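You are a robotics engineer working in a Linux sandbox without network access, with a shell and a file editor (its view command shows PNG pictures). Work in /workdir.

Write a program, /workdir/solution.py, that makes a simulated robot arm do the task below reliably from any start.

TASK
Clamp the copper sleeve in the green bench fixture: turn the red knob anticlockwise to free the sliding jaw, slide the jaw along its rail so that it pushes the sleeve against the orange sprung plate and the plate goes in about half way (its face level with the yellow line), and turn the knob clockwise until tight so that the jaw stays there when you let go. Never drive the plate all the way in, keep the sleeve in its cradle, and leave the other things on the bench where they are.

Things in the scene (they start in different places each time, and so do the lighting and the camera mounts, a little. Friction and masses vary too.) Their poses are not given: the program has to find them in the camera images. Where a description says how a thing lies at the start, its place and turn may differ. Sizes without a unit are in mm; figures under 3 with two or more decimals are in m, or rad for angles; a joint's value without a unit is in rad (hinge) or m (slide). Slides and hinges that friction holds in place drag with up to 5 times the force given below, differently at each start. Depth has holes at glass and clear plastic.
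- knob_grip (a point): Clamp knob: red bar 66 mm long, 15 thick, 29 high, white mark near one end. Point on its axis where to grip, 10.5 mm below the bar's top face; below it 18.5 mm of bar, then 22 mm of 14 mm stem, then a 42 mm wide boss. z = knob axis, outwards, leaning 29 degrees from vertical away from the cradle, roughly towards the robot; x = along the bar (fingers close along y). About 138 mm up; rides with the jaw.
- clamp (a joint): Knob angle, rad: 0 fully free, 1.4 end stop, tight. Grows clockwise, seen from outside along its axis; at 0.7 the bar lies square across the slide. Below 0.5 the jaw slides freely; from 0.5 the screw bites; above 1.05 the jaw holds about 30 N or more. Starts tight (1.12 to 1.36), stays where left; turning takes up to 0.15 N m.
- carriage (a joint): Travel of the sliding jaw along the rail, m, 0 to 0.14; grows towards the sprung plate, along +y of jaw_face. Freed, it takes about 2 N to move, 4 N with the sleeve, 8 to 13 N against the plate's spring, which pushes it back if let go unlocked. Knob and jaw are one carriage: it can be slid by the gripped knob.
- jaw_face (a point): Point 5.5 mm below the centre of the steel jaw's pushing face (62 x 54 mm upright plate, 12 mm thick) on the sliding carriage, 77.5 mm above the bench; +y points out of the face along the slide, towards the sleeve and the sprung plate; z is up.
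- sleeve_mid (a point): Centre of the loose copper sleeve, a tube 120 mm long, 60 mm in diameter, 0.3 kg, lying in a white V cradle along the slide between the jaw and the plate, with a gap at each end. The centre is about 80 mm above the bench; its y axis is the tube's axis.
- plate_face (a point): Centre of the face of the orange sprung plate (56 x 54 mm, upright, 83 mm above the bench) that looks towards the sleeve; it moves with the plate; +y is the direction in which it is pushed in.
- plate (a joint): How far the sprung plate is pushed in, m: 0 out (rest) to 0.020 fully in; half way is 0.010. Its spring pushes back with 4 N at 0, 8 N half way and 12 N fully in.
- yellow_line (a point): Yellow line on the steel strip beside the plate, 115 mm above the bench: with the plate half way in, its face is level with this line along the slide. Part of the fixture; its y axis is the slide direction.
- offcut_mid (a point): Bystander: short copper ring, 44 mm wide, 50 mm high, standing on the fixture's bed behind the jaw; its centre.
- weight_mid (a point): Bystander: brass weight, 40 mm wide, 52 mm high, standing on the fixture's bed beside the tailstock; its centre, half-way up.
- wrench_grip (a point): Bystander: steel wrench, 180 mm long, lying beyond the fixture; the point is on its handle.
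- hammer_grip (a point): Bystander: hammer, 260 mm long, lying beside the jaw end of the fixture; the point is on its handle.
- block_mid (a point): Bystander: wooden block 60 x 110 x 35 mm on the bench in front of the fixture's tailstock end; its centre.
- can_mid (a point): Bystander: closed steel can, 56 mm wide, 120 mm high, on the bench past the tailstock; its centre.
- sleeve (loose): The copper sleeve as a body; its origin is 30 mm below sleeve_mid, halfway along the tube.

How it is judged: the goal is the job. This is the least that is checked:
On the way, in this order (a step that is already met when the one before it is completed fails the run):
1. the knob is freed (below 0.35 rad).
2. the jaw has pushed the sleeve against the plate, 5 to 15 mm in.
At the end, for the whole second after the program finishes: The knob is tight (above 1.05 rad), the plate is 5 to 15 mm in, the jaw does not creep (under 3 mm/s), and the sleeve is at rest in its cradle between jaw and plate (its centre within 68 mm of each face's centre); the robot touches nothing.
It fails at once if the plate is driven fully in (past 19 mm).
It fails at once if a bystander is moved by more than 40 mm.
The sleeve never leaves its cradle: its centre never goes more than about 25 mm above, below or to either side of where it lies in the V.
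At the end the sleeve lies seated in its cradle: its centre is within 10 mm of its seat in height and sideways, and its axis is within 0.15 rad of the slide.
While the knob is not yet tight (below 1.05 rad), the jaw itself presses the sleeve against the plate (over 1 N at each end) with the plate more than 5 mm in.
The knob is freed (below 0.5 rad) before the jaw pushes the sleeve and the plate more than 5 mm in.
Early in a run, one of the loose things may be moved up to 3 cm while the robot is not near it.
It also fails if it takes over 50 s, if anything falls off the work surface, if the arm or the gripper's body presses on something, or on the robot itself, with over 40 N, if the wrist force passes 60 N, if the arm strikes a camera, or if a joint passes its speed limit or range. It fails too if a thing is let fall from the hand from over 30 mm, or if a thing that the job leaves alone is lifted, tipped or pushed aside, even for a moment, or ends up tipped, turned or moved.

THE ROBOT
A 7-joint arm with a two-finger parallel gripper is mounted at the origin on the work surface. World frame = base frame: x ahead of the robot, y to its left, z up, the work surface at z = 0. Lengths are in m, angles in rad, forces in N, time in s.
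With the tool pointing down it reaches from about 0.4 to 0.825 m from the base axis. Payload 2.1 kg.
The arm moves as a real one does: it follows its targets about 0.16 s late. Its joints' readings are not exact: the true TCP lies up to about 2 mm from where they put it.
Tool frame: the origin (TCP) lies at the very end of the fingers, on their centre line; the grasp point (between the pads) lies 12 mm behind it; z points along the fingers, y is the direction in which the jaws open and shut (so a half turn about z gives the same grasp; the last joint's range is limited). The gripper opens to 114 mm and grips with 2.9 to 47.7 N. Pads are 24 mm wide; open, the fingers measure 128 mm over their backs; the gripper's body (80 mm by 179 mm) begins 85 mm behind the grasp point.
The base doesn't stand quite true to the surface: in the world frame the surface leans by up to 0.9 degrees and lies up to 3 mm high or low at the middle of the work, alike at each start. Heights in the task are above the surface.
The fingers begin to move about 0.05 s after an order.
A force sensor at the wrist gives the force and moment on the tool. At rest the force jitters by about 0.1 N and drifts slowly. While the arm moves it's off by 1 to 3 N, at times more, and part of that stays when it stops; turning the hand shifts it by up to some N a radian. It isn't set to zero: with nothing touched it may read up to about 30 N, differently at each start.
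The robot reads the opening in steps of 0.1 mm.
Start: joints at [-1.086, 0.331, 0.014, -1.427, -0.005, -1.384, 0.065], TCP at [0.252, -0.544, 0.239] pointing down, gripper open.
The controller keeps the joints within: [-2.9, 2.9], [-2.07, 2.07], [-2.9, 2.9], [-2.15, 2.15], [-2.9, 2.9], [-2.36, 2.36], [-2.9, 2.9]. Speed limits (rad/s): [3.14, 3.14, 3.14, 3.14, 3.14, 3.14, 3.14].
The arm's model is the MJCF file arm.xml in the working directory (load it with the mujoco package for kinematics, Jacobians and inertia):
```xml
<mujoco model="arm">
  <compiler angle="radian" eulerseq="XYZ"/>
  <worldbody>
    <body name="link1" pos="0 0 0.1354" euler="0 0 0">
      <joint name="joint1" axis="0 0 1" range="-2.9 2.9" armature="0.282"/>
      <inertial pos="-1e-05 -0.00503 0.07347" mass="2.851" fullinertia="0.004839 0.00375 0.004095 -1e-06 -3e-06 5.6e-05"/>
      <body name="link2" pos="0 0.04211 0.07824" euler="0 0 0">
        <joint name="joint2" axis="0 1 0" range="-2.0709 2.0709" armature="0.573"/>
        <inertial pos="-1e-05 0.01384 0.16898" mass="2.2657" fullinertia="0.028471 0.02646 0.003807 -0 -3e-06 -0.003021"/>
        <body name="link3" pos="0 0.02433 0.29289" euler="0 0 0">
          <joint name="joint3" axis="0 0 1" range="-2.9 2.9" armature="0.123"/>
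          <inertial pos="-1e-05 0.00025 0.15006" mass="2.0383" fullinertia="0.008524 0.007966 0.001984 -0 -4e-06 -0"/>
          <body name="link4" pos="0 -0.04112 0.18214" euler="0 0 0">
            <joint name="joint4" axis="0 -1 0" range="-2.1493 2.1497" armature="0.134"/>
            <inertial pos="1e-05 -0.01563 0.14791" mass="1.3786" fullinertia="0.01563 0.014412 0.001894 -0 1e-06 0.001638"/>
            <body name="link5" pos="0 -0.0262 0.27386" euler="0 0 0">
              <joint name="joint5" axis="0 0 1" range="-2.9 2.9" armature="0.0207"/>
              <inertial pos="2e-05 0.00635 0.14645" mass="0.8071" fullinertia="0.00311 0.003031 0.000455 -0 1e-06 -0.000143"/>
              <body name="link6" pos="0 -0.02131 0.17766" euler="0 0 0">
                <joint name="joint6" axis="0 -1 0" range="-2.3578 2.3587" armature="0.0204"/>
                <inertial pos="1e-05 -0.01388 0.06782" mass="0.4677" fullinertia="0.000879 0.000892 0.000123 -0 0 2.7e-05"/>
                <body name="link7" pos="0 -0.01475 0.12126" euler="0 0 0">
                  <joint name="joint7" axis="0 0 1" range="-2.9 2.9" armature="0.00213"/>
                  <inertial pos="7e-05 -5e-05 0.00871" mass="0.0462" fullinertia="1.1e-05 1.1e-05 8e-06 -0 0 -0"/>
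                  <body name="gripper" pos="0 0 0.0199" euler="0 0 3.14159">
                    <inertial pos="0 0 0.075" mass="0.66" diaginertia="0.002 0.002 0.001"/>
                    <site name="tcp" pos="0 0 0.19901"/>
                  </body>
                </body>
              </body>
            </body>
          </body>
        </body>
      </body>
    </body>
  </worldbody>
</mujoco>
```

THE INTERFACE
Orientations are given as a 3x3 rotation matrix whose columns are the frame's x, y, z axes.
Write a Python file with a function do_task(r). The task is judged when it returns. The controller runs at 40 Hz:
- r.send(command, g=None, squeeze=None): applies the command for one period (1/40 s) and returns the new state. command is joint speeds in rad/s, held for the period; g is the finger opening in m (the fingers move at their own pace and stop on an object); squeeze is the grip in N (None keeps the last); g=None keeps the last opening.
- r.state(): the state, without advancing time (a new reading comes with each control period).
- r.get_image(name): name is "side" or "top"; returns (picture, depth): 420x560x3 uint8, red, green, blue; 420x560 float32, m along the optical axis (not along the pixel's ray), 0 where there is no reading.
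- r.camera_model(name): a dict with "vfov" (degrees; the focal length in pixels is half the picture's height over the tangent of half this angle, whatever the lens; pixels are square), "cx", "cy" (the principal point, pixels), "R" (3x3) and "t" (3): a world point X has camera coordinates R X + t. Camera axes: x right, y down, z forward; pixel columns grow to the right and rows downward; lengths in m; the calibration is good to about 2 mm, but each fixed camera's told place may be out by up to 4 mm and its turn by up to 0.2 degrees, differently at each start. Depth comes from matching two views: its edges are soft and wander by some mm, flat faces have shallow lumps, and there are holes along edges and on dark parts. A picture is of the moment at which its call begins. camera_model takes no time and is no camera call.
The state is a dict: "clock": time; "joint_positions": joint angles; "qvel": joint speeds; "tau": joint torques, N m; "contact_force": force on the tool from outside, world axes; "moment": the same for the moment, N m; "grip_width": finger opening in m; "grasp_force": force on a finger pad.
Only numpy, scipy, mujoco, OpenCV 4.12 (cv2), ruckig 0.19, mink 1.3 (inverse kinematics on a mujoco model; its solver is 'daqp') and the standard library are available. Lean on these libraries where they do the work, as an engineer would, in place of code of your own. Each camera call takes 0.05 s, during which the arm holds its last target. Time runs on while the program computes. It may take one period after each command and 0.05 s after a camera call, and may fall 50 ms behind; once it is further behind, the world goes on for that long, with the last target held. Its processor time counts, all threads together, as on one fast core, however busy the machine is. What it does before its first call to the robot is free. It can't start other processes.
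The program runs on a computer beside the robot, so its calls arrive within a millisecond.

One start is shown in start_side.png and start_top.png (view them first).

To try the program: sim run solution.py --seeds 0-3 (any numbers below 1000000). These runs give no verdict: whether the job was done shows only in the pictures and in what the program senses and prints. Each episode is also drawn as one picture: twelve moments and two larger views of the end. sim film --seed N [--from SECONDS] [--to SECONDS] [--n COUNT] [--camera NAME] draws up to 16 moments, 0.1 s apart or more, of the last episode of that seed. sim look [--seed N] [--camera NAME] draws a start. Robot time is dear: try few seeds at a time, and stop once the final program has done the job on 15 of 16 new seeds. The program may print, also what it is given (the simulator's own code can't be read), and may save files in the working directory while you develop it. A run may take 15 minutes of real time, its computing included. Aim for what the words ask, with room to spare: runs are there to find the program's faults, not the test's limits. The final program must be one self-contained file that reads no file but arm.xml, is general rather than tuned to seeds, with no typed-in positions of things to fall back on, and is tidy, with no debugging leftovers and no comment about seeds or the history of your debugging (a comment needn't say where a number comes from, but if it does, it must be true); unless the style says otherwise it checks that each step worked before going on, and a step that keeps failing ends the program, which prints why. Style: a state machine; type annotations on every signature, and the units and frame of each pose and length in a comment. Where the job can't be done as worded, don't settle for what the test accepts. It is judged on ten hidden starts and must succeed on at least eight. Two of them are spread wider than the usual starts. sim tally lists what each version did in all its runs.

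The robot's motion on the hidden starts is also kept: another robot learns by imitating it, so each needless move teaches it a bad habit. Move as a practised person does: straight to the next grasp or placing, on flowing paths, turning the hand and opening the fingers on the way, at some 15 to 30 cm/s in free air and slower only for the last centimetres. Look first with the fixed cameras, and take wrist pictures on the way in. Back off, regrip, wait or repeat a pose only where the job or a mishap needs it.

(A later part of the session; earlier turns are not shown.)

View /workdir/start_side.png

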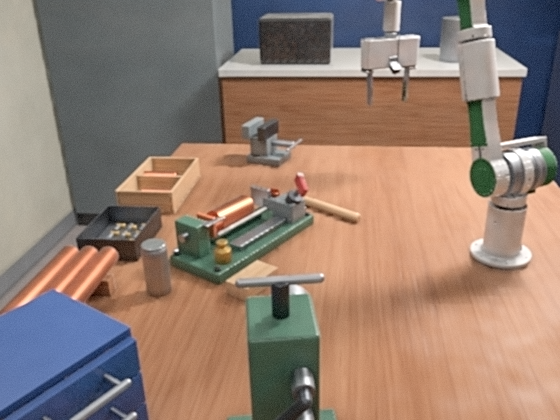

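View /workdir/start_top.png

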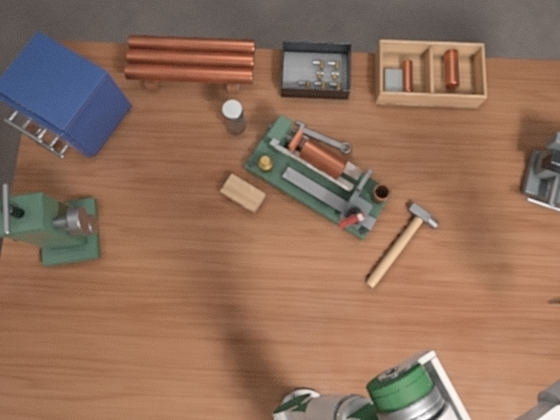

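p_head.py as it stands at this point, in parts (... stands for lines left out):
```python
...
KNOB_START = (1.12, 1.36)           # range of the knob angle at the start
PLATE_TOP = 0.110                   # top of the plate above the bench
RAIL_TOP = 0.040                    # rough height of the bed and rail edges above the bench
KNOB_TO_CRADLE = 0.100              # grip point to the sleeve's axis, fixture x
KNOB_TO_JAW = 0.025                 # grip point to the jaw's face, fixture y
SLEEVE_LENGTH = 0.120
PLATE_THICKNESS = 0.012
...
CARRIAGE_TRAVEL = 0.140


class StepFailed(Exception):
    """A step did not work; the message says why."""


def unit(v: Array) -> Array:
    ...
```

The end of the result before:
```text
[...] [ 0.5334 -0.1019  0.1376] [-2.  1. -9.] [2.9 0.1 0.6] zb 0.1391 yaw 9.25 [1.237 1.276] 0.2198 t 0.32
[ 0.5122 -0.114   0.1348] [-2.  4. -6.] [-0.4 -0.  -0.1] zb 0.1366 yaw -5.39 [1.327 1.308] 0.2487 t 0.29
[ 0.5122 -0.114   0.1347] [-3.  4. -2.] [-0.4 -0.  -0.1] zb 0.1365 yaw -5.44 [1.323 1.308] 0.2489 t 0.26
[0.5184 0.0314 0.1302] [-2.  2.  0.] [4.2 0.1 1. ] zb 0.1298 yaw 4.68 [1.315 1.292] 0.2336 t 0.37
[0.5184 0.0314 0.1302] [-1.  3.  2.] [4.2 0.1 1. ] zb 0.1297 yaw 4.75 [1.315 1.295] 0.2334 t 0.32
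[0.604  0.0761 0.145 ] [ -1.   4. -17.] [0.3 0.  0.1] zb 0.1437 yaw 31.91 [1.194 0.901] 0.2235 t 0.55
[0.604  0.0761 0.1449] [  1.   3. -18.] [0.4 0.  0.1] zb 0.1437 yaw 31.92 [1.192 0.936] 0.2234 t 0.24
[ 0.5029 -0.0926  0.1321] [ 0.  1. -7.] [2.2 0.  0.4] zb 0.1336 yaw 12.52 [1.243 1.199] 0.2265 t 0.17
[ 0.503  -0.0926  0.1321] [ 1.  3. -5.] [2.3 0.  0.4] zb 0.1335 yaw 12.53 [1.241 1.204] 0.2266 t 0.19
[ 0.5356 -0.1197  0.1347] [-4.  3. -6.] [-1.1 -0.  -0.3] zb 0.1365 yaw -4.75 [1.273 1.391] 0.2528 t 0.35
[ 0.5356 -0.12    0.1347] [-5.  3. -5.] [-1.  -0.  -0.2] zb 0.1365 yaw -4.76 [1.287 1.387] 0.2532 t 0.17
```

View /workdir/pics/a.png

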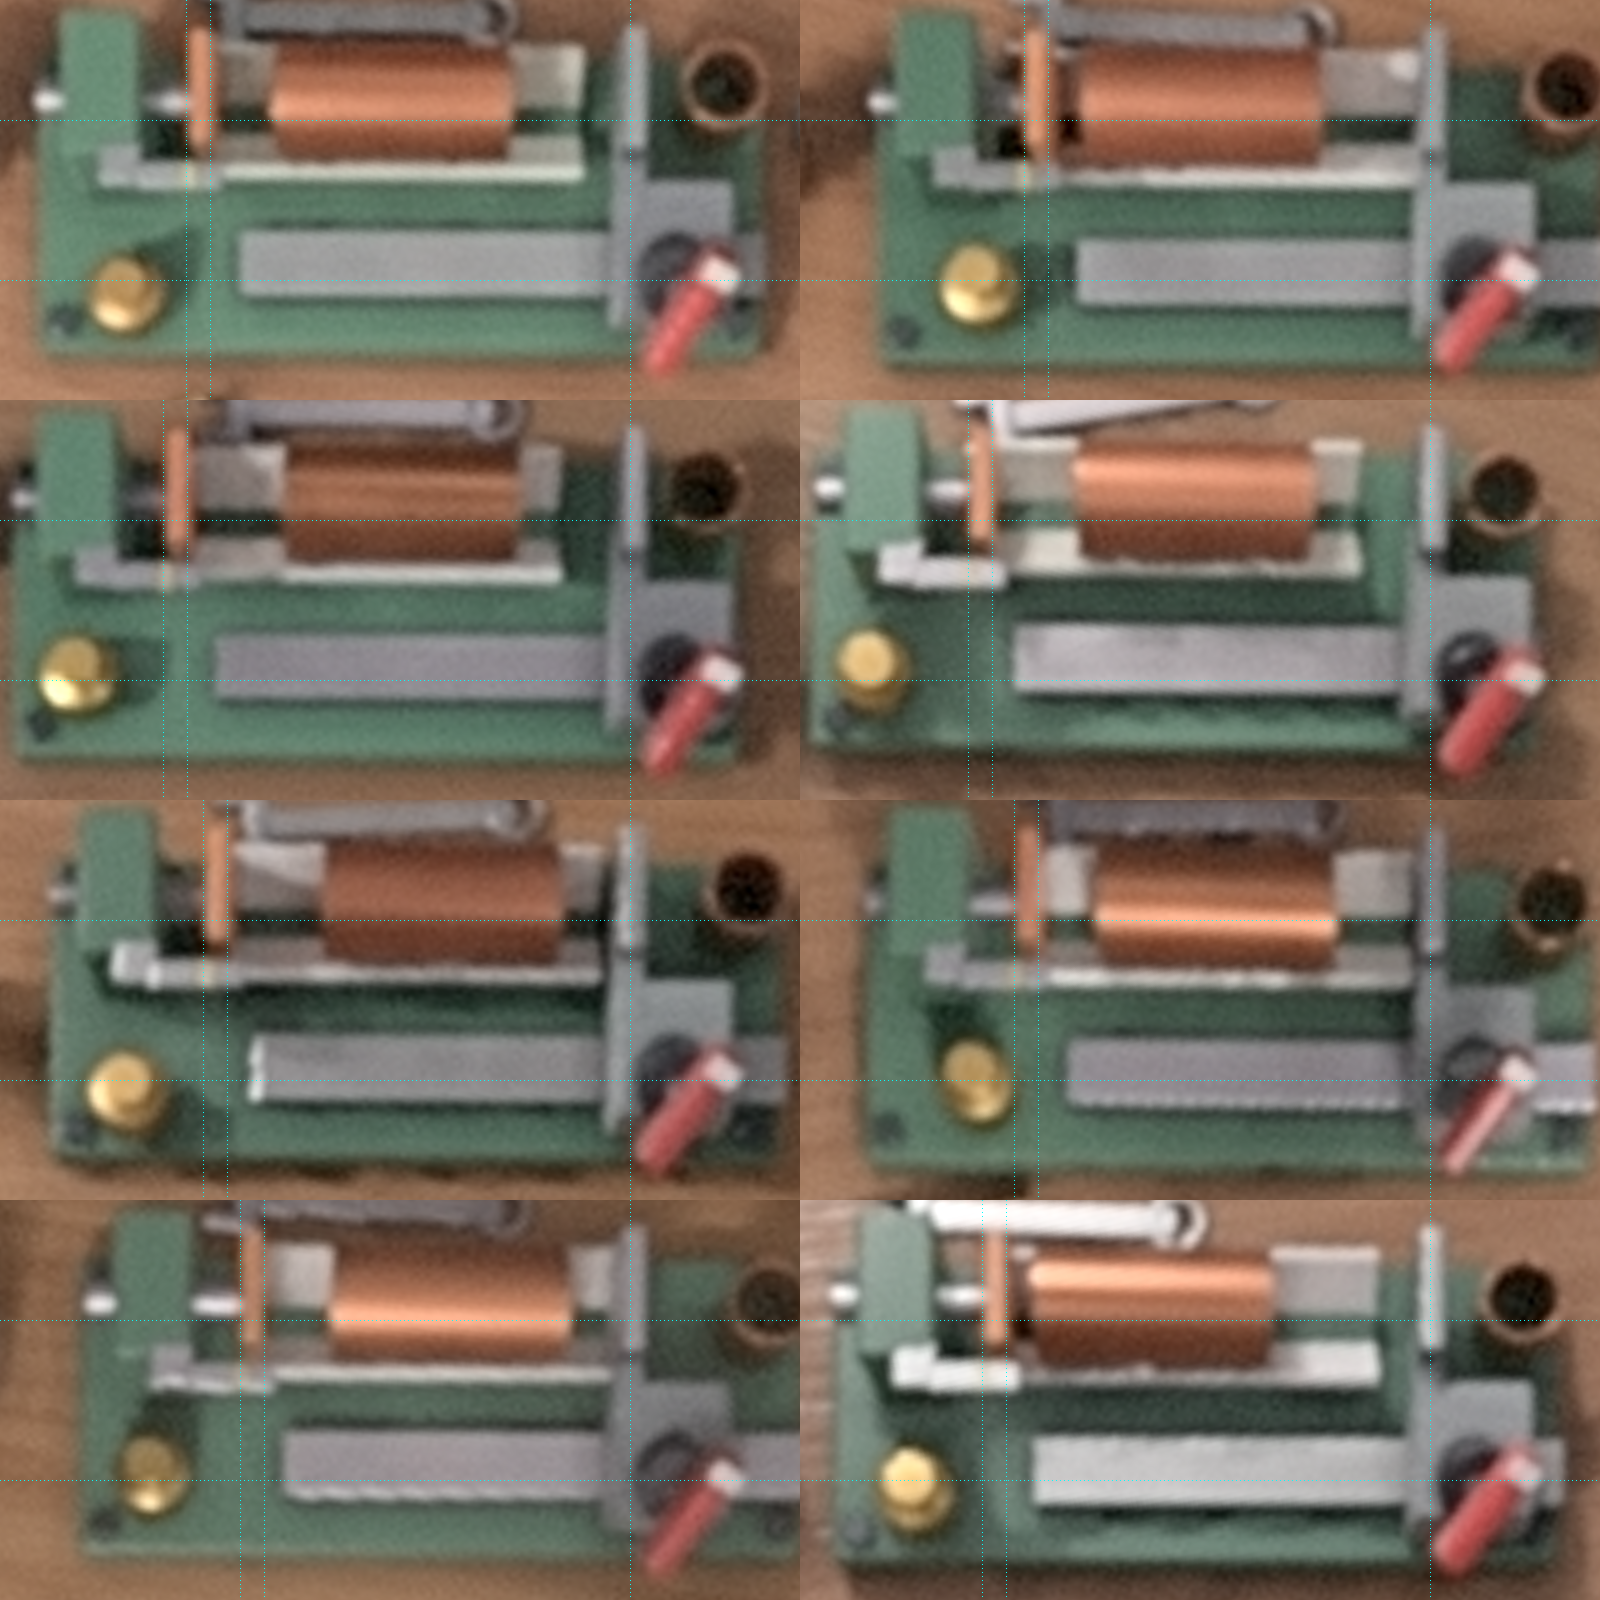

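```bash
cd /workdir; python - <<'E'
s=open('p_head.py').read()
s=s.replace("KNOB_TO_CRADLE = 0.100","KNOB_TO_CRADLE = 0.116").replace("KNOB_TO_JAW = 0.025","KNOB_TO_JAW = 0.030")
s=s.replace('''

class StepFailed''','''
# The job (m, rad, N).
KNOB_FREE = 0.17
KNOB_TIGHT = 1.33
PAD_DEPTH = 0.012                   # grasp point behind the TCP
OPENING = 0.050
SQUEEZE = 45.0
FORCE_LIMIT = 42.0

# The arm (s).
PERIOD = 0.025
LAG = 0.16


class StepFailed''')
open('p_head.py','w').write(s)
s=open('p_vis.py').read()
s=s.replace("np.arange(-0.020, 0.004, 0.002)","np.arange(-0.024, 0.004, 0.002)")
a=s.index('def closest_point'); b=s.index('def plate_edge')
s=s[:a]+'''def locate_knob(eyes: list[Array], rays: list[Array]) -> Array:
    """The grip point (m, world) that best suits the sight lines (m, world) and its known height."""
    across = [np.eye(3) - np.outer(ray, ray) for ray in rays]
    height = np.diag([0.0, 0.0, 1.0])
    return np.linalg.solve(sum(across) + height,
                           sum(a @ eye for a, eye in zip(across, eyes)) + height[2] * KNOB_HEIGHT)


'''+s[b:]
s=s.replace("closest_point","locate_knob")
s=s.replace("    global DBG; DBG=(guess,seen,angle,a2)\n","").replace("side_ray, a2","side_ray, _")
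s=s.replace('''    plate = plate_edge(top, fixture, seen) + (seen - knob) @ fixture[:, 1]
    return Scene(fixture, knob, float(np.clip(angle, *KNOB_START)), plate)''','''    return Scene(fixture, knob, seen, float(np.clip(angle, *KNOB_START)),
                 plate_edge(top, fixture, seen))''')
s=s.replace('''    knob_angle: float    # rad
''','''    knob_in_top: Array   # the same point on the top camera's sight line: m, world
    knob_angle: float    # rad
''').replace("from `knob`: m, fixture y","from the knob: m, fixture y")
s=s.replace('''- KNOB_TO_JAW


def plane''','''- KNOB_TO_JAW

    def plate_depth(self, top: View) -> float:
        """How far in (m) the plate is in a picture of the top camera."""
        return plate_edge(top, self.fixture, self.knob_in_top) - self.plate_rest


def plane''')
open('p_vis.py','w').write(s)
E
cat > p_mot.py <<'E'

# ---------------------------------------------------------------------------- moving

class Arm:
    """Follows TCP poses (m, world) with joint speeds, and keeps the latest readings."""

    def __init__(self, r: Any, model: mujoco.MjModel) -> None:
        self.r = r
        self.state = r.state()
        self.target = mink.Configuration(model, np.array(self.state["joint_positions"]))
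        self.reading = mink.Configuration(model)
        self.tool = mink.FrameTask("tcp", "site", position_cost=1.0, orientation_cost=0.3)
        self.posture = mink.PostureTask(model, cost=[0, 0, 0.01, 0, 0, 0, 0], gain=0.05)
        self.posture.set_target(np.zeros(model.nq))     # keeps the elbow up
        speeds = {model.joint(i).name: 2.4 for i in range(model.njnt)}   # rad/s
        self.limits = [mink.ConfigurationLimit(model, min_distance_from_limits=0.03),
                       mink.VelocityLimit(model, speeds)]
        self.tare()

    def tare(self) -> None:
        self.force_zero = np.array(self.state["contact_force"])

    def force(self) -> Array:
        """Force on the tool since the last tare: N, world."""
        return self.state["contact_force"] - self.force_zero

    def pose(self) -> tuple[Array, Array]:
        """The measured TCP position (m, world) and tool axes (world)."""
        self.reading.update(np.array(self.state["joint_positions"]))
        pose = self.reading.get_transform_frame_to_world("tcp", "site")
        return pose.translation(), pose.rotation().as_matrix()

    def step(self, position: Array, rotation: Array, opening: float,
             squeeze: float | None = None) -> None:
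        """Spend one period heading for a TCP pose (m, world) and a finger opening (m)."""
        self.tool.set_target(mink.SE3.from_rotation_and_translation(
            mink.SO3.from_matrix(rotation), position))
        speeds = mink.solve_ik(self.target, [self.tool, self.posture], PERIOD, "daqp",
                               damping=1e-6, limits=self.limits)
        self.target.integrate_inplace(speeds, PERIOD)
        self.state = self.r.send(speeds, g=opening, squeeze=squeeze)


class Glide:
    """One coordinate that moves smoothly to a goal, which may change on the way."""

    def __init__(self, start: float, acceleration: float, jerk: float) -> None:
        self.planner = ruckig.Ruckig(1, PERIOD)
        self.plan, self.output = ruckig.InputParameter(1), ruckig.OutputParameter(1)
        self.plan.current_position = [start]
        self.plan.max_acceleration, self.plan.max_jerk = [acceleration], [jerk]
        self.value = start
        self.aim(start, 1.0)

    def aim(self, goal: float, speed: float) -> None:
        self.goal = goal
        self.plan.target_position, self.plan.max_velocity = [goal], [speed]

    def advance(self) -> float:
        self.planner.update(self.plan, self.output)
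        self.output.pass_to_input(self.plan)
        self.value = self.output.new_position[0]
        return self.value

    def left(self) -> float:
        return abs(self.goal - self.value)


def hand_in_knob(scene: Scene, tool: Array) -> Array:
    """Tool axes in the knob frame for the grip, for a hand that now has axes `tool` (world).

    The hand lies along the knob's axis if it can. When that would fold the elbow too far, it is
    pitched along the bar towards the vertical, which leaves the pads flat on the bar.
    """
    for pitch in np.arange(0.0, 0.62, 0.02):
        hand = turn("y", pitch) @ turn("x", np.pi)
        wrists = [scene.knob + travel * scene.fixture[:, 1]
                  - WRIST_TO_GRASP * knob_rotation(scene.fixture, angle) @ hand[:, 2]
                  for travel in (0.0, scene.travel_to_touch())
                  for angle in (KNOB_FREE, KNOB_SQUARE, KNOB_TIGHT)]
        if np.linalg.norm(np.array(wrists) - SHOULDER, axis=1).min() > LEAST_REACH:
            break
    square = knob_rotation(scene.fixture, KNOB_SQUARE) @ hand
    return hand if square[:, 1] @ tool[:, 1] > 0 else hand @ turn("z", np.pi)


# ---------------------------------------------------------------------------- the job

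class State(Enum):
    LOOK = auto()
    REACH = auto()
    GRIP = auto()
    FREE = auto()
    SLIDE = auto()
    TIGHTEN = auto()
    RELEASE = auto()
    DONE = auto()


class Job:
    def __init__(self, r: Any, model: mujoco.MjModel) -> None:
        self.r = r
        self.arm = Arm(r, model)

    def grip_pose(self) -> tuple[Array, Array]:
        rotation = knob_rotation(self.scene.fixture, self.angle.value) @ self.hand
        shift = self.give + [0.0, self.travel.value, 0.0]
        return self.scene.knob + self.scene.fixture @ shift + PAD_DEPTH * rotation[:, 2], rotation

    def hold(self, soft_slide: float, squeeze: float = SQUEEZE, zero=0.0) -> None:
        force = self.scene.fixture.T @ self.arm.force() - [0, zero, 0]
        if np.linalg.norm(force) > FORCE_LIMIT:
            raise StepFailed("too much force")
        excess = force - np.clip(force, -1.5, 1.5)
        self.give += PERIOD * 0.0006 * excess * [1, soft_slide, 1]
        self.angle.advance()
        self.travel.advance()
        self.arm.step(*self.grip_pose(), 0.0, squeeze)

    def look(self) -> State:
        self.scene = survey(View(self.r, "top"), View(self.r, "side"))
        self.hand = hand_in_knob(self.scene, self.arm.pose()[1])
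        self.angle = Glide(self.scene.knob_angle, 5.0, 40.0)
        self.travel = Glide(0.0, 0.4, 4.0)
        self.give = np.zeros(3)
        print(self.scene.knob, self.scene.knob_angle, self.scene.travel_to_touch(), np.arccos(-self.hand[2,2]))
        return State.REACH

    def reach(self) -> State:
        start, start_rotation = self.arm.pose()
        end, end_rotation = self.grip_pose()
        above = end - 0.09 * end_rotation[:, 2]
        corners = np.array([start, 0.5 * (start + above) + [0, 0, 0.03], end - 0.13 * end_rotation[:, 2], above, end])
        from scipy.interpolate import BPoly
        points = BPoly(corners[:, None], [0, 1])(np.linspace(0, 1, 400))
        lengths = np.r_[0, np.cumsum(np.linalg.norm(np.diff(points, axis=0), axis=1))]
        swing = Rotation.from_matrix(start_rotation.T @ end_rotation).as_rotvec()
        along = Glide(0.0, 0.6, 3.0)
        along.aim(lengths[-1], 0.30)
        while along.left() > 1e-6:
            if along.left() < 0.09:
                along.aim(lengths[-1], 0.10)
            s = along.advance()
            share = min(s / (lengths[-1] - 0.04), 1.0)
            share = share * share * (3 - 2 * share)
            position = np.array([np.interp(s, lengths, p) for p in points.T])
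            self.arm.step(position, start_rotation @ Rotation.from_rotvec(share * swing).as_matrix(), OPENING)
        for _ in range(6):
            self.arm.step(end, end_rotation, OPENING)
        return State.GRIP

    def grip(self) -> State:
        self.arm.tare()
        for i in range(40):
            self.hold(1.0, 12.0 if i < 25 else SQUEEZE)
        return State.FREE

    def free(self) -> State:
        self.angle.aim(KNOB_FREE, 1.3)
        while self.angle.left() > 1e-6:
            self.hold(1.0)
        for i in range(8):
            self.hold(1.0)
        return State.SLIDE

    def slide(self) -> State:
        self.travel.aim(self.scene.travel_to_touch() + 0.005, 0.08)
        for k in range(3):
            while self.travel.left() > 1e-6:
                self.hold(0.0)
            for i in range(12):
                self.hold(0.0)
            d = self.scene.plate_depth(View(self.r, "top"))
            print("plate", d)
            if k<2: self.travel.aim(self.travel.value + np.clip(PLATE_GOAL - d,-.006,.006), 0.02)
        return State.TIGHTEN

    def tighten(self) -> State:
        z = self.scene.fixture[:, 1] @ self.arm.force()
        self.angle.aim(KNOB_TIGHT, 1.3)
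        while self.angle.left() > 1e-6:
            self.hold(float(self.angle.value > 0.95), zero=z)
        for i in range(12):
            self.hold(1.0, zero=z)
        print("plate", self.scene.plate_depth(View(self.r, "top")))
        return State.RELEASE

    def release(self) -> State:
        position, rotation = self.grip_pose()
        for i in range(12):
            self.arm.step(position, rotation, OPENING)
        back = Glide(0.0, 0.8, 6.0)
        back.aim(0.08, 0.25)
        while back.left() > 1e-6:
            self.arm.step(position - back.advance() * rotation[:, 2], rotation, OPENING)
        for i in range(8):
            self.arm.step(position - back.advance() * rotation[:, 2], rotation, OPENING)
        print("plate", self.scene.plate_depth(View(self.r, "top")))
        return State.DONE


def do_task(r: Any) -> None:
    job = Job(r, mujoco.MjModel.from_xml_path("arm.xml"))
    state = State.LOOK
    while state is not State.DONE:
        state = getattr(job, state.name.lower())()
E
sed -i 's/^LAG = 0.16/LAG = 0.16\nSHOULDER = np.array([0.0, 0.0, 0.214])\nWRIST_TO_GRASP = 0.328\nLEAST_REACH = 0.485/' p_head.py
cat > p_dev.py <<'E'

import pickle, os, sys, time
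_task = do_task
class Spy:
    def __init__(s, r): s.r=r; s.log=[]; s.ims=[]; s.job=None; s.m={}
    def state(s): return s.r.state()
    def camera_model(s,n): s.m[n]=s.r.camera_model(n); return s.m[n]
    def get_image(s,n):
        t=s.r.state()['clock']; x=s.r.get_image(n); s.ims.append((t,n,x)); return x
    def send(s,v,g=None,squeeze=None):
        st=s.r.send(v,g=g,squeeze=squeeze); f=sys._getframe(1); names=[]
        while f is not None:
            names.append(f.f_code.co_name)
            o=f.f_locals.get('self')
            if isinstance(o,Job): s.job=o
            f=f.f_back
        ph=[n for n in names if n.upper() in State.__members__][-1]
        j=s.job
        s.log.append(dict(st,ph=ph,v=np.array(v),qt=j.arm.target.q.copy(),give=j.give.copy(),ang=j.angle.value,tr=j.travel.value,f0=j.arm.force_zero.copy(),g=g))
        return st
def do_task(r):
    np.set_printoptions(precision=4,suppress=True)
    s=Spy(r)
    try: _task(s)
    finally:
        s.get_image('top'); s.get_image('side')
        os.makedirs('logs',exist_ok=True); n='logs/%d.pkl'%int(time.time()*1000%1e9)
        pickle.dump(dict(log=s.log,ims=s.ims,m=s.m,scene=vars(s.job.scene) if s.job else None,hand=s.job.hand if s.job else None),open(n,'wb')); print(n)
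E
cat > show.py <<'E'
import pickle,sys,mujoco,numpy as np
from scipy.spatial.transform import Rotation as Ro
np.set_printoptions(precision=1,suppress=True,linewidth=200,floatmode='fixed',sign=' ')
M=mujoco.MjModel.from_xml_path('arm.xml');D=mujoco.MjData(M)
def fk(q): D.qpos[:]=q; mujoco.mj_kinematics(M,D); return D.site_xpos[0].copy(),D.site_xmat[0].reshape(3,3).copy()
d=pickle.load(open(sys.argv[1],'rb')); F=d['scene']['fixture']; K=F@Ro.from_euler('y',-np.radians(29)).as_matrix(); H=d['hand']
n=int(sys.argv[2]) if len(sys.argv)>2 else 3
m0=None
for i,l in enumerate(d['log']):
    if l['ph']=='grip' and m0 is None: m0=l['moment']
    if i%(n*3 if l['ph']=='reach' else n): continue
    p,R=fk(l['joint_positions']); pt,Rt=fk(l['qt']); k=K.T@R@H.T; a=.7-np.arctan2(k[1,0],k[0,0])
    print('%.2f %-7s'%(l['clock'],l['ph']),'p',F.T@(p-.012*R[:,2]-d['scene']['knob'])*1e3,'err',F.T@(pt-p)*1e3,'give',l['give']*1e3,'a %.2f %.2f tr %.1f'%(l['ang'],a,l['tr']*1e3),'F',F.T@(l['contact_force']-l['f0']),'Mz %.2f'%(K[:,2]@(l['moment']-(m0 if m0 is not None else 0))),'w %.1f %.0f'%(l['grip_width']*1e3,l['grasp_force']))
Q=np.array([l['qt'] for l in d['log']]); np.set_printoptions(precision=2); print(Q.min(0),Q.max(0),abs(np.array([l['v'] for l in d['log']])).max(0))
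E
cat p_head.py p_vis.py p_mot.py p_dev.py > dev.py; sim run dev.py --seeds 0; python show.py $(ls -t logs/*|head -1); ls pics
```

```text
seed 0: ran (13.79 s, 0.54 s of it while the program computed)
  peaks (forces smoothed over 0.04 s; joint_speed as a share of its limit): {'wrist_N': 13.42, 'joint_speed': 0.28}
  printed:
    [0.5594 0.0306 0.1369] 1.3228121285873684 0.06647729775930852 0.15999999999999873
    plate -0.00015777996953017515
    plate 0.002945304731261672
    plate 0.007494754512148566
    plate 0.009924487210927868
    plate 0.009832936299870698
    logs/217775440.pkl
seed 0 drawn, picture: /workdir/pics/film_13_0.png
1 run
0.39 reach   p [-419.9 -490.9  121.2] err [ 0.0 -0.0 -0.0] give [ 0.0  0.0  0.0] a 1.32 2.00 tr 0.0 F [-0.3 -0.2  0.1] Mz -0.05 w 113.5 0
0.62 reach   p [-420.9 -490.9  121.9] err [ 5.9  6.0 -0.4] give [ 0.0  0.0  0.0] a 1.32 2.00 tr 0.0 F [-0.2 -0.2 -0.3] Mz -0.04 w 92.3 0
0.84 reach   p [-413.9 -480.3  124.3] err [21.1 23.0 -1.8] give [ 0.0  0.0  0.0] a 1.32 2.00 tr 0.0 F [-0.8 -0.7 -0.0] Mz -0.03 w 62.1 0
1.07 reach   p [-383.4 -444.9  125.7] err [29.2 35.9 -1.6] give [ 0.0  0.0  0.0] a 1.32 1.98 tr 0.0 F [-0.2  1.0 -0.0] Mz -0.04 w 50.1 0
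1.29 reach   p [-341.3 -394.1  127.4] err [28.7 37.8 -2.5] give [ 0.0  0.0  0.0] a 1.32 1.93 tr 0.0 F [-1.3 -0.4 -0.1] Mz -0.05 w 50.0 0
1.52 reach   p [-300.5 -339.8  127.9] err [29.5 36.4 -3.1] give [ 0.0  0.0  0.0] a 1.32 1.86 tr 0.0 F [ 0.2  1.0 -0.2] Mz -0.03 w 50.0 0
1.74 reach   p [-259.3 -287.2  127.2] err [29.6 36.5 -3.9] give [ 0.0  0.0  0.0] a 1.32 1.77 tr 0.0 F [ 0.0  0.5  0.2] Mz -0.03 w 50.0 0
1.97 reach   p [-218.1 -234.8  125.2] err [29.7 36.6 -4.9] give [ 0.0  0.0  0.0] a 1.32 1.66 tr 0.0 F [ 0.0 -0.6 -0.2] Mz -0.01 w 50.0 0
2.19 reach   p [-176.6 -182.6  121.4] err [29.8 36.6 -6.5] give [ 0.0  0.0  0.0] a 1.32 1.55 tr 0.0 F [-1.6  0.4 -0.2] Mz 0.01 w 50.0 0
2.42 reach   p [-134.9 -130.9  114.9] err [30.0 36.4 -9.2] give [ 0.0  0.0  0.0] a 1.32 1.46 tr 0.0 F [-0.9  0.4 -0.2] Mz 0.03 w 50.0 0
2.64 reach   p [-92.8 -80.7 105.1] err [ 30.2  34.9 -16.9] give [ 0.0  0.0  0.0] a 1.32 1.38 tr 0.0 F [-1.2  0.2 -0.2] Mz 0.05 w 50.0 0
2.87 reach   p [-50.0 -34.4  82.5] err [ 26.0  24.4 -31.1] give [ 0.0  0.0  0.0] a 1.32 1.33 tr 0.0 F [-1.4 -0.2  0.5] Mz 0.06 w 50.0 0
3.09 reach   p [-17.7  -7.8  42.4] err [ 12.4   6.5 -29.2] give [ 0.0  0.0  0.0] a 1.32 1.31 tr 0.0 F [-0.7  1.7 -0.0] Mz 0.06 w 50.0 0
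3.32 reach   p [-3.1 -1.7 12.4] err [  3.0   1.7 -12.1] give [ 0.0  0.0  0.0] a 1.32 1.31 tr 0.0 F [-1.0 -0.5 -0.6] Mz 0.07 w 50.0 0
3.54 reach   p [ 0.7 -3.2  3.6] err [-0.7  3.2 -3.6] give [ 0.0  0.0  0.0] a 1.32 1.32 tr 0.0 F [-1.4  0.3 -0.4] Mz 0.07 w 50.0 0
3.62 grip    p [ 1.0 -3.4  3.0] err [-1.1  3.5 -3.0] give [ 0.0  0.0  0.0] a 1.32 1.32 tr 0.0 F [-0.2  0.1  0.1] Mz -0.00 w 49.0 0
3.69 grip    p [ 1.2 -3.6  2.7] err [-1.2  3.7 -2.7] give [ 0.0  0.0  0.0] a 1.32 1.32 tr 0.0 F [-0.1 -0.1  0.1] Mz 0.00 w 41.7 0
3.77 grip    p [ 1.2 -3.7  2.4] err [-1.3  3.8 -2.5] give [ 0.0  0.0  0.0] a 1.32 1.32 tr 0.0 F [-0.1 -0.0  0.1] Mz 0.01 w 32.1 0
3.84 grip    p [ 1.3 -3.8  2.3] err [-1.3  3.8 -2.3] give [ 0.0  0.0  0.0] a 1.32 1.32 tr 0.0 F [-0.2 -0.2  0.1] Mz 0.00 w 22.1 0
3.92 grip    p [ 0.9 -4.5  2.1] err [-0.9  4.5 -2.1] give [ 0.0  0.0  0.0] a 1.32 1.33 tr 0.0 F [-0.3  0.1 -0.1] Mz -0.01 w 15.0 12
3.99 grip    p [ 0.9 -4.5  2.0] err [-0.9  4.5 -2.0] give [ 0.0  0.0  0.0] a 1.32 1.33 tr 0.0 F [-0.7  0.3  1.1] Mz -0.03 w 15.0 12
4.07 grip    p [ 0.9 -4.5  2.0] err [-0.9  4.5 -2.0] give [ 0.0  0.0  0.0] a 1.32 1.33 tr 0.0 F [-1.0  0.2  1.4] Mz -0.07 w 15.0 12
4.14 grip    p [ 0.9 -4.5  2.0] err [-0.9  4.5 -2.0] give [ 0.0  0.0  0.0] a 1.32 1.33 tr 0.0 F [-1.4 -0.1  0.8] Mz -0.07 w 15.0 12
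4.22 grip    p [ 0.9 -4.5  2.0] err [-0.9  4.6 -2.0] give [ 0.0  0.0  0.0] a 1.32 1.32 tr 0.0 F [-0.8  0.2  1.3] Mz -0.06 w 14.9 45
4.29 grip    p [ 0.9 -4.5  2.0] err [-0.9  4.6 -2.0] give [-0.0  0.0  0.0] a 1.32 1.32 tr 0.0 F [-1.7  0.3  1.8] Mz -0.08 w 14.9 45
4.37 grip    p [ 0.9 -4.5  2.0] err [-0.9  4.6 -2.0] give [-0.0  0.0  0.0] a 1.32 1.32 tr 0.0 F [-1.7  0.4  2.0] Mz -0.06 w 14.9 45
4.44 grip    p [ 0.9 -4.5  2.0] err [-0.9  4.6 -2.0] give [-0.0  0.0  0.1] a 1.32 1.32 tr 0.0 F [-1.8  0.2  2.2] Mz -0.07 w 14.9 45
4.52 grip    p [ 0.9 -4.5  2.0] err [-0.9  4.6 -1.9] give [-0.0  0.0  0.1] a 1.32 1.32 tr 0.0 F [-2.1  0.4  2.1] Mz -0.07 w 14.9 45
4.59 free    p [ 0.9 -4.5  2.0] err [-1.0  4.6 -1.9] give [-0.1  0.0  0.1] a 1.32 1.32 tr 0.0 F [-1.9  0.4  2.2] Mz -0.07 w 14.9 45
4.67 free    p [ 0.9 -4.5  2.0] err [-1.0  4.5 -1.9] give [-0.1  0.0  0.2] a 1.31 1.32 tr 0.0 F [-2.3  0.0  2.2] Mz -0.08 w 14.9 45
4.74 free    p [ 0.9 -4.5  2.0] err [-1.1  4.5 -1.8] give [-0.1  0.0  0.2] a 1.27 1.32 tr 0.0 F [-2.3  0.2  2.8] Mz -0.08 w 14.9 45
4.82 free    p [ 0.9 -4.4  2.0] err [-1.2  4.4 -1.8] give [-0.2  0.0  0.3] a 1.21 1.30 tr 0.0 F [-2.1  0.3  3.2] Mz -0.09 w 14.9 45
4.89 free    p [ 0.9 -4.4  2.0] err [-1.3  4.2 -1.7] give [-0.2  0.0  0.4] a 1.12 1.26 tr 0.0 F [-1.9  0.6  5.2] Mz -0.13 w 14.9 45
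4.97 free    p [ 1.0 -4.2  2.0] err [-1.4  4.0 -1.5] give [-0.2  0.0  0.6] a 1.02 1.20 tr 0.0 F [-2.3  0.5  7.6] Mz -0.15 w 14.9 45
5.04 free    p [ 1.1 -4.0  2.1] err [-1.5  3.7 -1.3] give [-0.2  0.0  0.9] a 0.92 1.12 tr 0.0 F [-2.9 -0.1  7.8] Mz -0.17 w 14.9 45
5.12 free    p [ 1.2 -3.8  2.1] err [-1.6  3.5 -1.0] give [-0.3  0.0  1.1] a 0.83 1.02 tr 0.0 F [-4.0  0.5  8.8] Mz -0.18 w 14.9 45
5.19 free    p [ 1.3 -3.5  2.2] err [-1.8  3.2 -0.9] give [-0.4  0.0  1.4] a 0.73 0.93 tr 0.0 F [-3.9 -0.9  5.4] Mz -0.16 w 14.9 45
5.27 free    p [ 1.4 -3.3  2.3] err [-2.0  2.9 -0.7] give [-0.5  0.0  1.6] a 0.63 0.83 tr 0.0 F [-3.4 -0.9  4.5] Mz -0.17 w 14.9 45
5.34 free    p [ 1.5 -3.0  2.3] err [-2.1  2.7 -0.7] give [-0.6  0.0  1.7] a 0.53 0.74 tr 0.0 F [-3.5 -0.2  4.0] Mz -0.18 w 14.9 45
5.42 free    p [ 1.5 -2.7  2.3] err [-2.1  2.4 -0.6] give [-0.7  0.0  1.8] a 0.44 0.64 tr 0.0 F [-3.4 -0.1  2.4] Mz -0.19 w 14.9 45
5.49 free    p [ 1.5 -2.5  2.4] err [-2.2  2.1 -0.5] give [-0.8  0.0  1.8] a 0.34 0.54 tr 0.0 F [-2.9 -0.6  3.2] Mz -0.24 w 14.9 45
5.57 free    p [ 1.4 -2.2  2.3] err [-2.2  1.9 -0.4] give [-0.8  0.0  1.9] a 0.26 0.44 tr 0.0 F [-3.1 -0.5  2.7] Mz -0.24 w 14.9 45
5.64 free    p [ 1.4 -2.1  2.3] err [-2.2  1.9 -0.4] give [-0.9  0.0  1.9] a 0.20 0.35 tr 0.0 F [-2.9  0.5  1.4] Mz -0.12 w 14.9 45
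5.72 free    p [ 1.3 -2.3  2.3] err [-2.2  2.1 -0.3] give [-0.9  0.0  1.9] a 0.18 0.28 tr 0.0 F [-1.1 -1.6  0.6] Mz -0.23 w 14.9 45
5.79 free    p [ 1.3 -2.3  2.3] err [-2.2  2.2 -0.3] give [-0.9 -0.0  1.9] a 0.17 0.22 tr 0.0 F [-1.4 -0.9  0.4] Mz -0.17 w 14.9 45
5.87 free    p [ 1.3 -2.2  2.3] err [-2.2  2.2 -0.4] give [-0.9 -0.0  1.9] a 0.17 0.19 tr 0.0 F [-0.8 -1.8 -0.3] Mz -0.13 w 14.9 45
5.94 free    p [ 1.2 -2.4  2.3] err [-2.2  2.4 -0.4] give [-0.9 -0.0  1.9] a 0.17 0.17 tr 0.0 F [ 1.0 -2.1 -2.8] Mz -0.18 w 14.9 45
6.02 free    p [ 1.2 -2.6  2.4] err [-2.2  2.5 -0.5] give [-0.9 -0.0  1.9] a 0.17 0.17 tr 0.0 F [ 2.2 -1.4 -4.5] Mz -0.12 w 14.9 45
6.09 slide   p [ 1.2 -2.6  2.4] err [-2.1  2.8 -0.7] give [-0.9 -0.0  1.7] a 0.17 0.17 tr 0.3 F [ 3.9 -2.5 -7.0] Mz -0.10 w 14.9 45
6.17 slide   p [ 1.2 -2.6  2.4] err [-2.0  4.7 -1.0] give [-0.8 -0.0  1.4] a 0.17 0.17 tr 2.2 F [ 4.3 -2.1 -8.4] Mz -0.16 w 14.9 45
6.24 slide   p [ 1.2 -2.2  2.4] err [-1.8  8.5 -1.3] give [-0.6 -0.0  1.1] a 0.17 0.17 tr 6.3 F [ 3.9 -1.2 -8.7] Mz -0.04 w 14.9 45
6.32 slide   p [ 1.2 -1.0  2.4] err [-1.7 13.0 -1.6] give [-0.5 -0.0  0.8] a 0.17 0.17 tr 12.0 F [ 4.0 -4.4 -7.3] Mz -0.08 w 14.9 45
6.39 slide   p [ 1.2  0.7  2.4] err [-1.6 17.3 -1.9] give [-0.4 -0.0  0.5] a 0.17 0.17 tr 18.0 F [ 4.4 -6.5 -7.6] Mz -0.06 w 14.9 45
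6.47 slide   p [ 1.2  3.8  2.4] err [-1.5 20.3 -2.2] give [-0.3 -0.0  0.2] a 0.17 0.17 tr 24.0 F [ 3.7 -4.7 -6.9] Mz 0.03 w 14.9 45
6.54 slide   p [ 1.2  7.7  2.4] err [-1.4 22.4 -2.4] give [-0.2 -0.0 -0.0] a 0.17 0.17 tr 30.0 F [ 3.6 -5.6 -6.8] Mz 0.04 w 14.9 45
6.62 slide   p [  1.2  13.6   2.3] err [-1.4 22.4 -2.6] give [-0.1 -0.0 -0.3] a 0.17 0.17 tr 36.0 F [ 3.7 -5.4 -5.7] Mz -0.02 w 14.9 45
6.69 slide   p [  1.2  19.4   2.3] err [-1.3 22.7 -2.8] give [-0.0 -0.0 -0.4] a 0.17 0.17 tr 42.0 F [ 3.7 -5.6 -4.2] Mz 0.08 w 14.9 45
6.77 slide   p [  1.3  25.3   2.3] err [-1.3 22.8 -2.9] give [ 0.1 -0.0 -0.6] a 0.17 0.17 tr 48.0 F [ 1.2 -5.3 -3.3] Mz 0.05 w 14.9 45
6.84 slide   p [  1.3  31.4   2.3] err [-1.3 22.7 -3.0] give [ 0.1 -0.0 -0.6] a 0.17 0.17 tr 54.0 F [ 1.3 -4.4 -2.9] Mz 0.01 w 14.9 45
6.92 slide   p [  1.4  38.1   2.3] err [-1.3 22.0 -3.0] give [ 0.1 -0.0 -0.7] a 0.17 0.17 tr 60.0 F [-0.1 -4.5 -1.4] Mz 0.00 w 14.9 45
6.99 slide   p [  1.4  45.0   2.3] err [-1.4 20.7 -3.0] give [ 0.1 -0.0 -0.7] a 0.17 0.17 tr 65.6 F [ 0.3 -5.9 -1.1] Mz 0.01 w 14.9 45
7.07 slide   p [  1.4  51.3   2.3] err [-1.4 18.3 -3.0] give [ 0.1 -0.0 -0.7] a 0.17 0.17 tr 69.6 F [-0.6 -6.4 -2.1] Mz -0.06 w 14.9 45
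7.14 slide   p [  1.5  56.4   2.3] err [-1.4 14.9 -3.0] give [ 0.1 -0.0 -0.7] a 0.17 0.17 tr 71.3 F [-1.4 -6.3  0.5] Mz -0.05 w 14.9 45
7.22 slide   p [  1.5  61.4   2.3] err [-1.5 10.1 -3.0] give [ 0.1 -0.0 -0.7] a 0.17 0.17 tr 71.5 F [-2.6 -5.6  0.7] Mz -0.06 w 14.9 45
7.29 slide   p [  1.5  64.6   2.2] err [-1.6  6.9 -2.9] give [-0.0 -0.0 -0.7] a 0.17 0.17 tr 71.5 F [-3.6 -5.7  1.5] Mz -0.05 w 14.9 45
7.37 slide   p [  1.5  65.9   2.2] err [-1.7  5.6 -2.9] give [-0.1 -0.0 -0.7] a 0.17 0.17 tr 71.5 F [-3.9 -6.0  2.3] Mz -0.05 w 14.9 45
7.44 slide   p [  1.5  66.3   2.2] err [-1.8  5.2 -2.9] give [-0.2 -0.0 -0.6] a 0.17 0.17 tr 71.5 F [-3.9 -6.7  2.1] Mz -0.04 w 14.9 45
7.52 slide   p [  1.5  66.3   2.2] err [-1.9  5.2 -2.8] give [-0.3 -0.0 -0.6] a 0.17 0.17 tr 71.5 F [-3.3 -7.0  1.9] Mz -0.03 w 14.9 45
7.64 slide   p [  1.5  66.3   2.2] err [-1.9  5.5 -2.8] give [-0.4 -0.0 -0.6] a 0.17 0.17 tr 71.8 F [-2.5 -6.9  1.4] Mz -0.03 w 14.9 45
7.72 slide   p [  1.5  66.4   2.2] err [-2.0  6.7 -2.8] give [-0.4 -0.0 -0.6] a 0.17 0.17 tr 73.1 F [-2.1 -7.2  1.1] Mz -0.01 w 14.9 45
7.79 slide   p [  1.5  66.4   2.2] err [-2.0  8.2 -2.9] give [-0.4 -0.0 -0.6] a 0.17 0.17 tr 74.6 F [-1.7 -8.5  0.4] Mz 0.01 w 14.9 45
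7.87 slide   p [  1.5  66.5   2.2] err [-2.0  9.6 -2.9] give [-0.4 -0.0 -0.6] a 0.17 0.17 tr 76.1 F [ -1.1 -10.7  -0.2] Mz 0.05 w 14.9 45
7.94 slide   p [  1.5  67.2   2.2] err [-2.0 10.2 -2.9] give [-0.4 -0.0 -0.6] a 0.17 0.17 tr 77.3 F [ -1.0 -10.7  -0.2] Mz 0.08 w 14.9 45
8.02 slide   p [  1.5  68.3   2.2] err [-2.0  9.3 -2.9] give [-0.4 -0.0 -0.6] a 0.17 0.17 tr 77.5 F [ -1.1 -11.2  -0.1] Mz 0.08 w 14.9 45
8.09 slide   p [  1.5  69.0   2.2] err [-2.0  8.6 -2.9] give [-0.4 -0.0 -0.6] a 0.17 0.17 tr 77.5 F [ -0.7 -10.8  -0.2] Mz 0.08 w 14.9 45
8.17 slide   p [  1.5  69.2   2.3] err [-2.0  8.3 -2.9] give [-0.4 -0.0 -0.6] a 0.17 0.17 tr 77.5 F [ -0.8 -11.1  -0.5] Mz 0.10 w 14.9 45
8.24 slide   p [  1.5  69.3   2.3] err [-2.0  8.3 -2.9] give [-0.4 -0.0 -0.6] a 0.17 0.17 tr 77.5 F [ -0.7 -11.0  -0.3] Mz 0.11 w 14.9 45
8.32 slide   p [  1.5  69.3   2.3] err [-2.0  8.3 -2.9] give [-0.4 -0.0 -0.6] a 0.17 0.17 tr 77.5 F [ -0.4 -10.9  -0.6] Mz 0.11 w 14.9 45
8.44 slide   p [  1.5  69.3   2.3] err [-2.0  8.6 -2.9] give [-0.4 -0.0 -0.6] a 0.17 0.17 tr 77.8 F [ -0.7 -10.9  -0.6] Mz 0.11 w 14.9 45
8.52 slide   p [  1.5  69.3   2.3] err [-2.0  9.8 -2.9] give [-0.4 -0.0 -0.6] a 0.17 0.17 tr 79.1 F [ -0.6 -11.3  -1.0] Mz 0.12 w 14.9 45
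8.59 slide   p [  1.5  69.6   2.3] err [-2.0 11.1 -2.9] give [-0.4 -0.0 -0.6] a 0.17 0.17 tr 80.6 F [ -0.1 -11.7  -1.4] Mz 0.13 w 14.9 45
8.67 slide   p [  1.5  70.5   2.3] err [-2.0 11.7 -2.9] give [-0.4 -0.0 -0.6] a 0.17 0.17 tr 82.1 F [ -0.1 -12.2  -1.8] Mz 0.14 w 14.9 45
8.74 slide   p [  1.5  71.5   2.3] err [-2.0 11.8 -2.9] give [-0.4 -0.0 -0.6] a 0.17 0.17 tr 83.3 F [  0.5 -12.4  -1.9] Mz 0.16 w 14.9 45
8.82 slide   p [  1.5  72.6   2.3] err [-2.0 11.0 -2.9] give [-0.4 -0.0 -0.6] a 0.17 0.17 tr 83.5 F [  0.6 -12.2  -2.9] Mz 0.17 w 14.9 45
8.89 slide   p [  1.5  73.3   2.3] err [-2.0 10.2 -3.0] give [-0.4 -0.0 -0.7] a 0.17 0.17 tr 83.5 F [  0.7 -12.5  -2.5] Mz 0.19 w 14.9 45
8.97 slide   p [  1.5  73.6   2.3] err [-2.0 10.0 -3.0] give [-0.4 -0.0 -0.7] a 0.17 0.17 tr 83.5 F [  0.7 -12.8  -2.6] Mz 0.19 w 14.9 45
9.04 slide   p [  1.5  73.6   2.3] err [-2.0 10.0 -3.1] give [-0.4 -0.0 -0.8] a 0.17 0.17 tr 83.5 F [  1.0 -12.7  -2.7] Mz 0.19 w 14.9 45
9.12 slide   p [  1.5  73.6   2.3] err [-2.0 10.0 -3.1] give [-0.4 -0.0 -0.8] a 0.17 0.17 tr 83.5 F [  1.0 -13.0  -2.9] Mz 0.19 w 14.9 45
9.24 tighten p [  1.5  73.6   2.3] err [-2.0 10.0 -3.2] give [-0.4 -0.0 -0.9] a 0.17 0.17 tr 83.5 F [  0.9 -12.8  -2.6] Mz 0.20 w 14.9 45
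9.32 tighten p [  1.5  73.6   2.3] err [-2.0 10.0 -3.3] give [-0.4 -0.0 -0.9] a 0.19 0.17 tr 83.5 F [  1.0 -12.8  -2.8] Mz 0.22 w 14.9 45
9.39 tighten p [  1.5  73.7   2.3] err [-2.0 10.0 -3.3] give [-0.4 -0.0 -1.0] a 0.24 0.17 tr 83.5 F [  1.0 -13.1  -2.2] Mz 0.35 w 14.9 45
9.47 tighten p [  1.5  74.5   2.2] err [-2.1  9.3 -3.3] give [-0.4 -0.0 -1.0] a 0.31 0.20 tr 83.5 F [  2.5 -13.6  -0.4] Mz 0.39 w 14.9 45
9.54 tighten p [  1.5  75.1   2.3] err [-2.0  8.8 -3.4] give [-0.4 -0.0 -1.0] a 0.41 0.24 tr 83.5 F [  5.1 -13.3  -4.3] Mz 0.42 w 14.9 45
9.62 tighten p [  1.5  75.2   2.3] err [-1.9  8.7 -3.5] give [-0.2 -0.0 -1.1] a 0.50 0.31 tr 83.5 F [  5.8 -13.4  -3.4] Mz 0.43 w 14.9 45
9.69 tighten p [  1.6  75.1   2.3] err [-1.8  8.9 -3.6] give [-0.0 -0.0 -1.2] a 0.60 0.40 tr 83.5 F [  4.8 -13.3  -2.9] Mz 0.45 w 14.9 45
9.77 tighten p [  1.6  74.8   2.3] err [-1.7  9.1 -3.6] give [ 0.1 -0.0 -1.3] a 0.70 0.49 tr 83.5 F [  3.2 -12.4  -1.6] Mz 0.45 w 14.9 45
9.84 tighten p [  1.6  74.6   2.3] err [-1.6  9.4 -3.6] give [ 0.2 -0.0 -1.3] a 0.80 0.59 tr 83.5 F [  3.0 -12.5  -0.5] Mz 0.46 w 14.9 45
9.92 tighten p [  1.6  74.3   2.3] err [-1.5  9.7 -3.6] give [ 0.2 -0.0 -1.3] a 0.89 0.68 tr 83.5 F [  2.3 -12.2  -0.6] Mz 0.45 w 14.9 45
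9.99 tighten p [  1.6  74.0   2.3] err [-1.4 10.0 -3.6] give [ 0.2 -0.0 -1.3] a 0.99 0.78 tr 83.5 F [  1.4 -11.5  -0.6] Mz 0.46 w 14.9 45
10.07 tighten p [  1.6  73.8   2.2] err [-1.4 10.2 -3.5] give [ 0.2 -0.0 -1.3] a 1.09 0.88 tr 83.5 F [  1.7 -12.0   1.0] Mz 0.46 w 14.9 45
10.14 tighten p [  1.5  73.5   2.2] err [-1.3 10.5 -3.3] give [ 0.2 -0.0 -1.2] a 1.18 0.98 tr 83.5 F [ -0.6 -11.6   4.5] Mz 0.45 w 14.9 45
10.22 tighten p [  1.5  73.3   2.1] err [-1.2 10.7 -3.1] give [ 0.2 -0.0 -1.0] a 1.26 1.07 tr 83.5 F [ -3.4 -11.7   6.4] Mz 0.45 w 14.9 45
10.29 tighten p [  1.4  73.0   2.1] err [-1.3 10.8 -2.9] give [ 0.1 -0.0 -0.8] a 1.31 1.16 tr 83.5 F [ -3.6 -12.4   4.5] Mz 0.48 w 14.9 45
10.37 tighten p [  1.4  72.9   2.1] err [-1.3 10.9 -2.7] give [-0.0 -0.0 -0.7] a 1.33 1.23 tr 83.5 F [ -4.1 -12.3   4.0] Mz 0.46 w 14.9 45
10.44 tighten p [  1.3  72.8   2.0] err [-1.4 10.9 -2.6] give [-0.1 -0.0 -0.6] a 1.33 1.28 tr 83.5 F [ -3.5 -11.2   3.7] Mz 0.46 w 14.9 45
10.52 tighten p [  1.2  72.7   2.0] err [-1.5 11.0 -2.5] give [-0.2 -0.0 -0.5] a 1.33 1.30 tr 83.5 F [ -3.0 -11.7   2.9] Mz 0.46 w 14.9 45
10.59 tighten p [  1.2  72.7   2.0] err [-1.5 11.0 -2.5] give [-0.2 -0.0 -0.5] a 1.33 1.31 tr 83.5 F [ -2.4 -11.7   2.7] Mz 0.44 w 14.9 45
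10.67 tighten p [  1.2  72.7   2.0] err [-1.5 11.0 -2.4] give [-0.3 -0.0 -0.4] a 1.33 1.32 tr 83.5 F [ -2.0 -11.9   2.4] Mz 0.45 w 14.9 45
10.74 tighten p [  1.2  72.7   2.0] err [-1.6 11.0 -2.4] give [-0.3 -0.0 -0.4] a 1.33 1.32 tr 83.5 F [ -1.9 -12.0   2.0] Mz 0.45 w 14.9 45
10.87 release p [  1.3  73.0   2.1] err [-1.7 10.6 -2.5] give [-0.3 -0.0 -0.4] a 1.33 1.32 tr 83.5 F [-2.0 -9.8  0.9] Mz 0.33 w 15.8 4
10.94 release p [  1.7  77.0   2.0] err [-2.1  6.6 -2.4] give [-0.3 -0.0 -0.4] a 1.33 1.33 tr 83.5 F [-0.0 -2.8 -0.0] Mz 0.09 w 23.2 1
11.02 release p [  2.3  82.4   1.9] err [-2.7  1.0 -2.3] give [-0.3 -0.0 -0.4] a 1.33 1.33 tr 83.5 F [ 0.3 -1.3  0.4] Mz 0.02 w 32.8 0
11.09 release p [  2.8  87.9   1.8] err [-3.2 -4.5 -2.2] give [-0.3 -0.0 -0.4] a 1.33 1.32 tr 83.5 F [ 0.6 -0.6  0.1] Mz -0.01 w 42.7 0
11.17 release p [  2.9  90.2   1.8] err [-3.4 -6.8 -1.9] give [-0.3 -0.0 -0.4] a 1.33 1.32 tr 83.5 F [-0.2  0.1  0.2] Mz -0.00 w 48.5 0
11.24 release p [  2.8  90.0   1.9] err [-4.4 -6.9  0.8] give [-0.3 -0.0 -0.4] a 1.33 1.32 tr 83.5 F [ 0.3 -0.1 -0.1] Mz -0.00 w 49.7 0
11.32 release p [  1.9  90.1   2.6] err [-6.1 -7.7  6.8] give [-0.3 -0.0 -0.4] a 1.33 1.32 tr 83.5 F [-0.2 -0.2 -0.2] Mz -0.01 w 49.9 0
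11.39 release p [-0.5 88.3  5.6] err [-8.0 -7.0 14.6] give [-0.3 -0.0 -0.4] a 1.33 1.32 tr 83.5 F [ 0.2 -0.1 -0.1] Mz 0.01 w 50.0 0
11.47 release p [-4.8 85.4 11.5] err [-9.1 -5.4 22.3] give [-0.3 -0.0 -0.4] a 1.33 1.32 tr 83.5 F [-0.3 -0.3 -1.4] Mz -0.00 w 50.0 0
11.54 release p [-9.0 82.4 21.8] err [-10.4  -3.8  26.0] give [-0.3 -0.0 -0.4] a 1.33 1.32 tr 83.5 F [ 0.2 -0.9 -0.9] Mz 0.01 w 50.0 0
11.62 release p [-13.7  80.4  34.7] err [-10.5  -3.1  25.3] give [-0.3 -0.0 -0.4] a 1.33 1.32 tr 83.5 F [-0.5 -0.5  0.3] Mz -0.02 w 50.0 0
11.69 release p [-18.4  78.9  47.8] err [-9.1 -2.4 20.6] give [-0.3 -0.0 -0.4] a 1.33 1.33 tr 83.5 F [-0.4 -0.9  1.4] Mz -0.02 w 50.0 0
11.77 release p [-22.6  77.6  59.2] err [-6.6 -1.5 13.4] give [-0.3 -0.0 -0.4] a 1.33 1.33 tr 83.5 F [-0.4 -0.7  0.7] Mz 0.00 w 50.0 0
11.84 release p [-25.5  76.4  67.4] err [-4.1 -0.4  6.2] give [-0.3 -0.0 -0.4] a 1.33 1.33 tr 83.5 F [-0.5 -0.6  0.7] Mz 0.01 w 50.0 0
11.92 release p [-27.1  75.1  72.2] err [-2.5  0.8  1.5] give [-0.3 -0.0 -0.4] a 1.33 1.33 tr 83.5 F [ 0.7 -0.4  0.9] Mz -0.02 w 50.0 0
11.99 release p [-27.9  74.2  74.1] err [-1.7  1.7 -0.5] give [-0.3 -0.0 -0.4] a 1.33 1.33 tr 83.5 F [ 0.3 -0.1  0.4] Mz -0.00 w 50.0 0
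12.07 release p [-28.2  73.6  74.8] err [-1.4  2.4 -1.2] give [-0.3 -0.0 -0.4] a 1.33 1.33 tr 83.5 F [ 0.4 -0.6  0.1] Mz -0.01 w 50.0 0
[-1.08 -0.07 -0.00 -2.05 -0.18 -1.38 -0.53] [ 0.33  0.33  0.02 -1.43  0.29 -0.62  0.48] [ 0.59  0.40  0.03  0.41  0.43  0.56  0.83]
a.png
film_13_0.png
look_1.png
look_2.png
m_side.png
m_top.png
```

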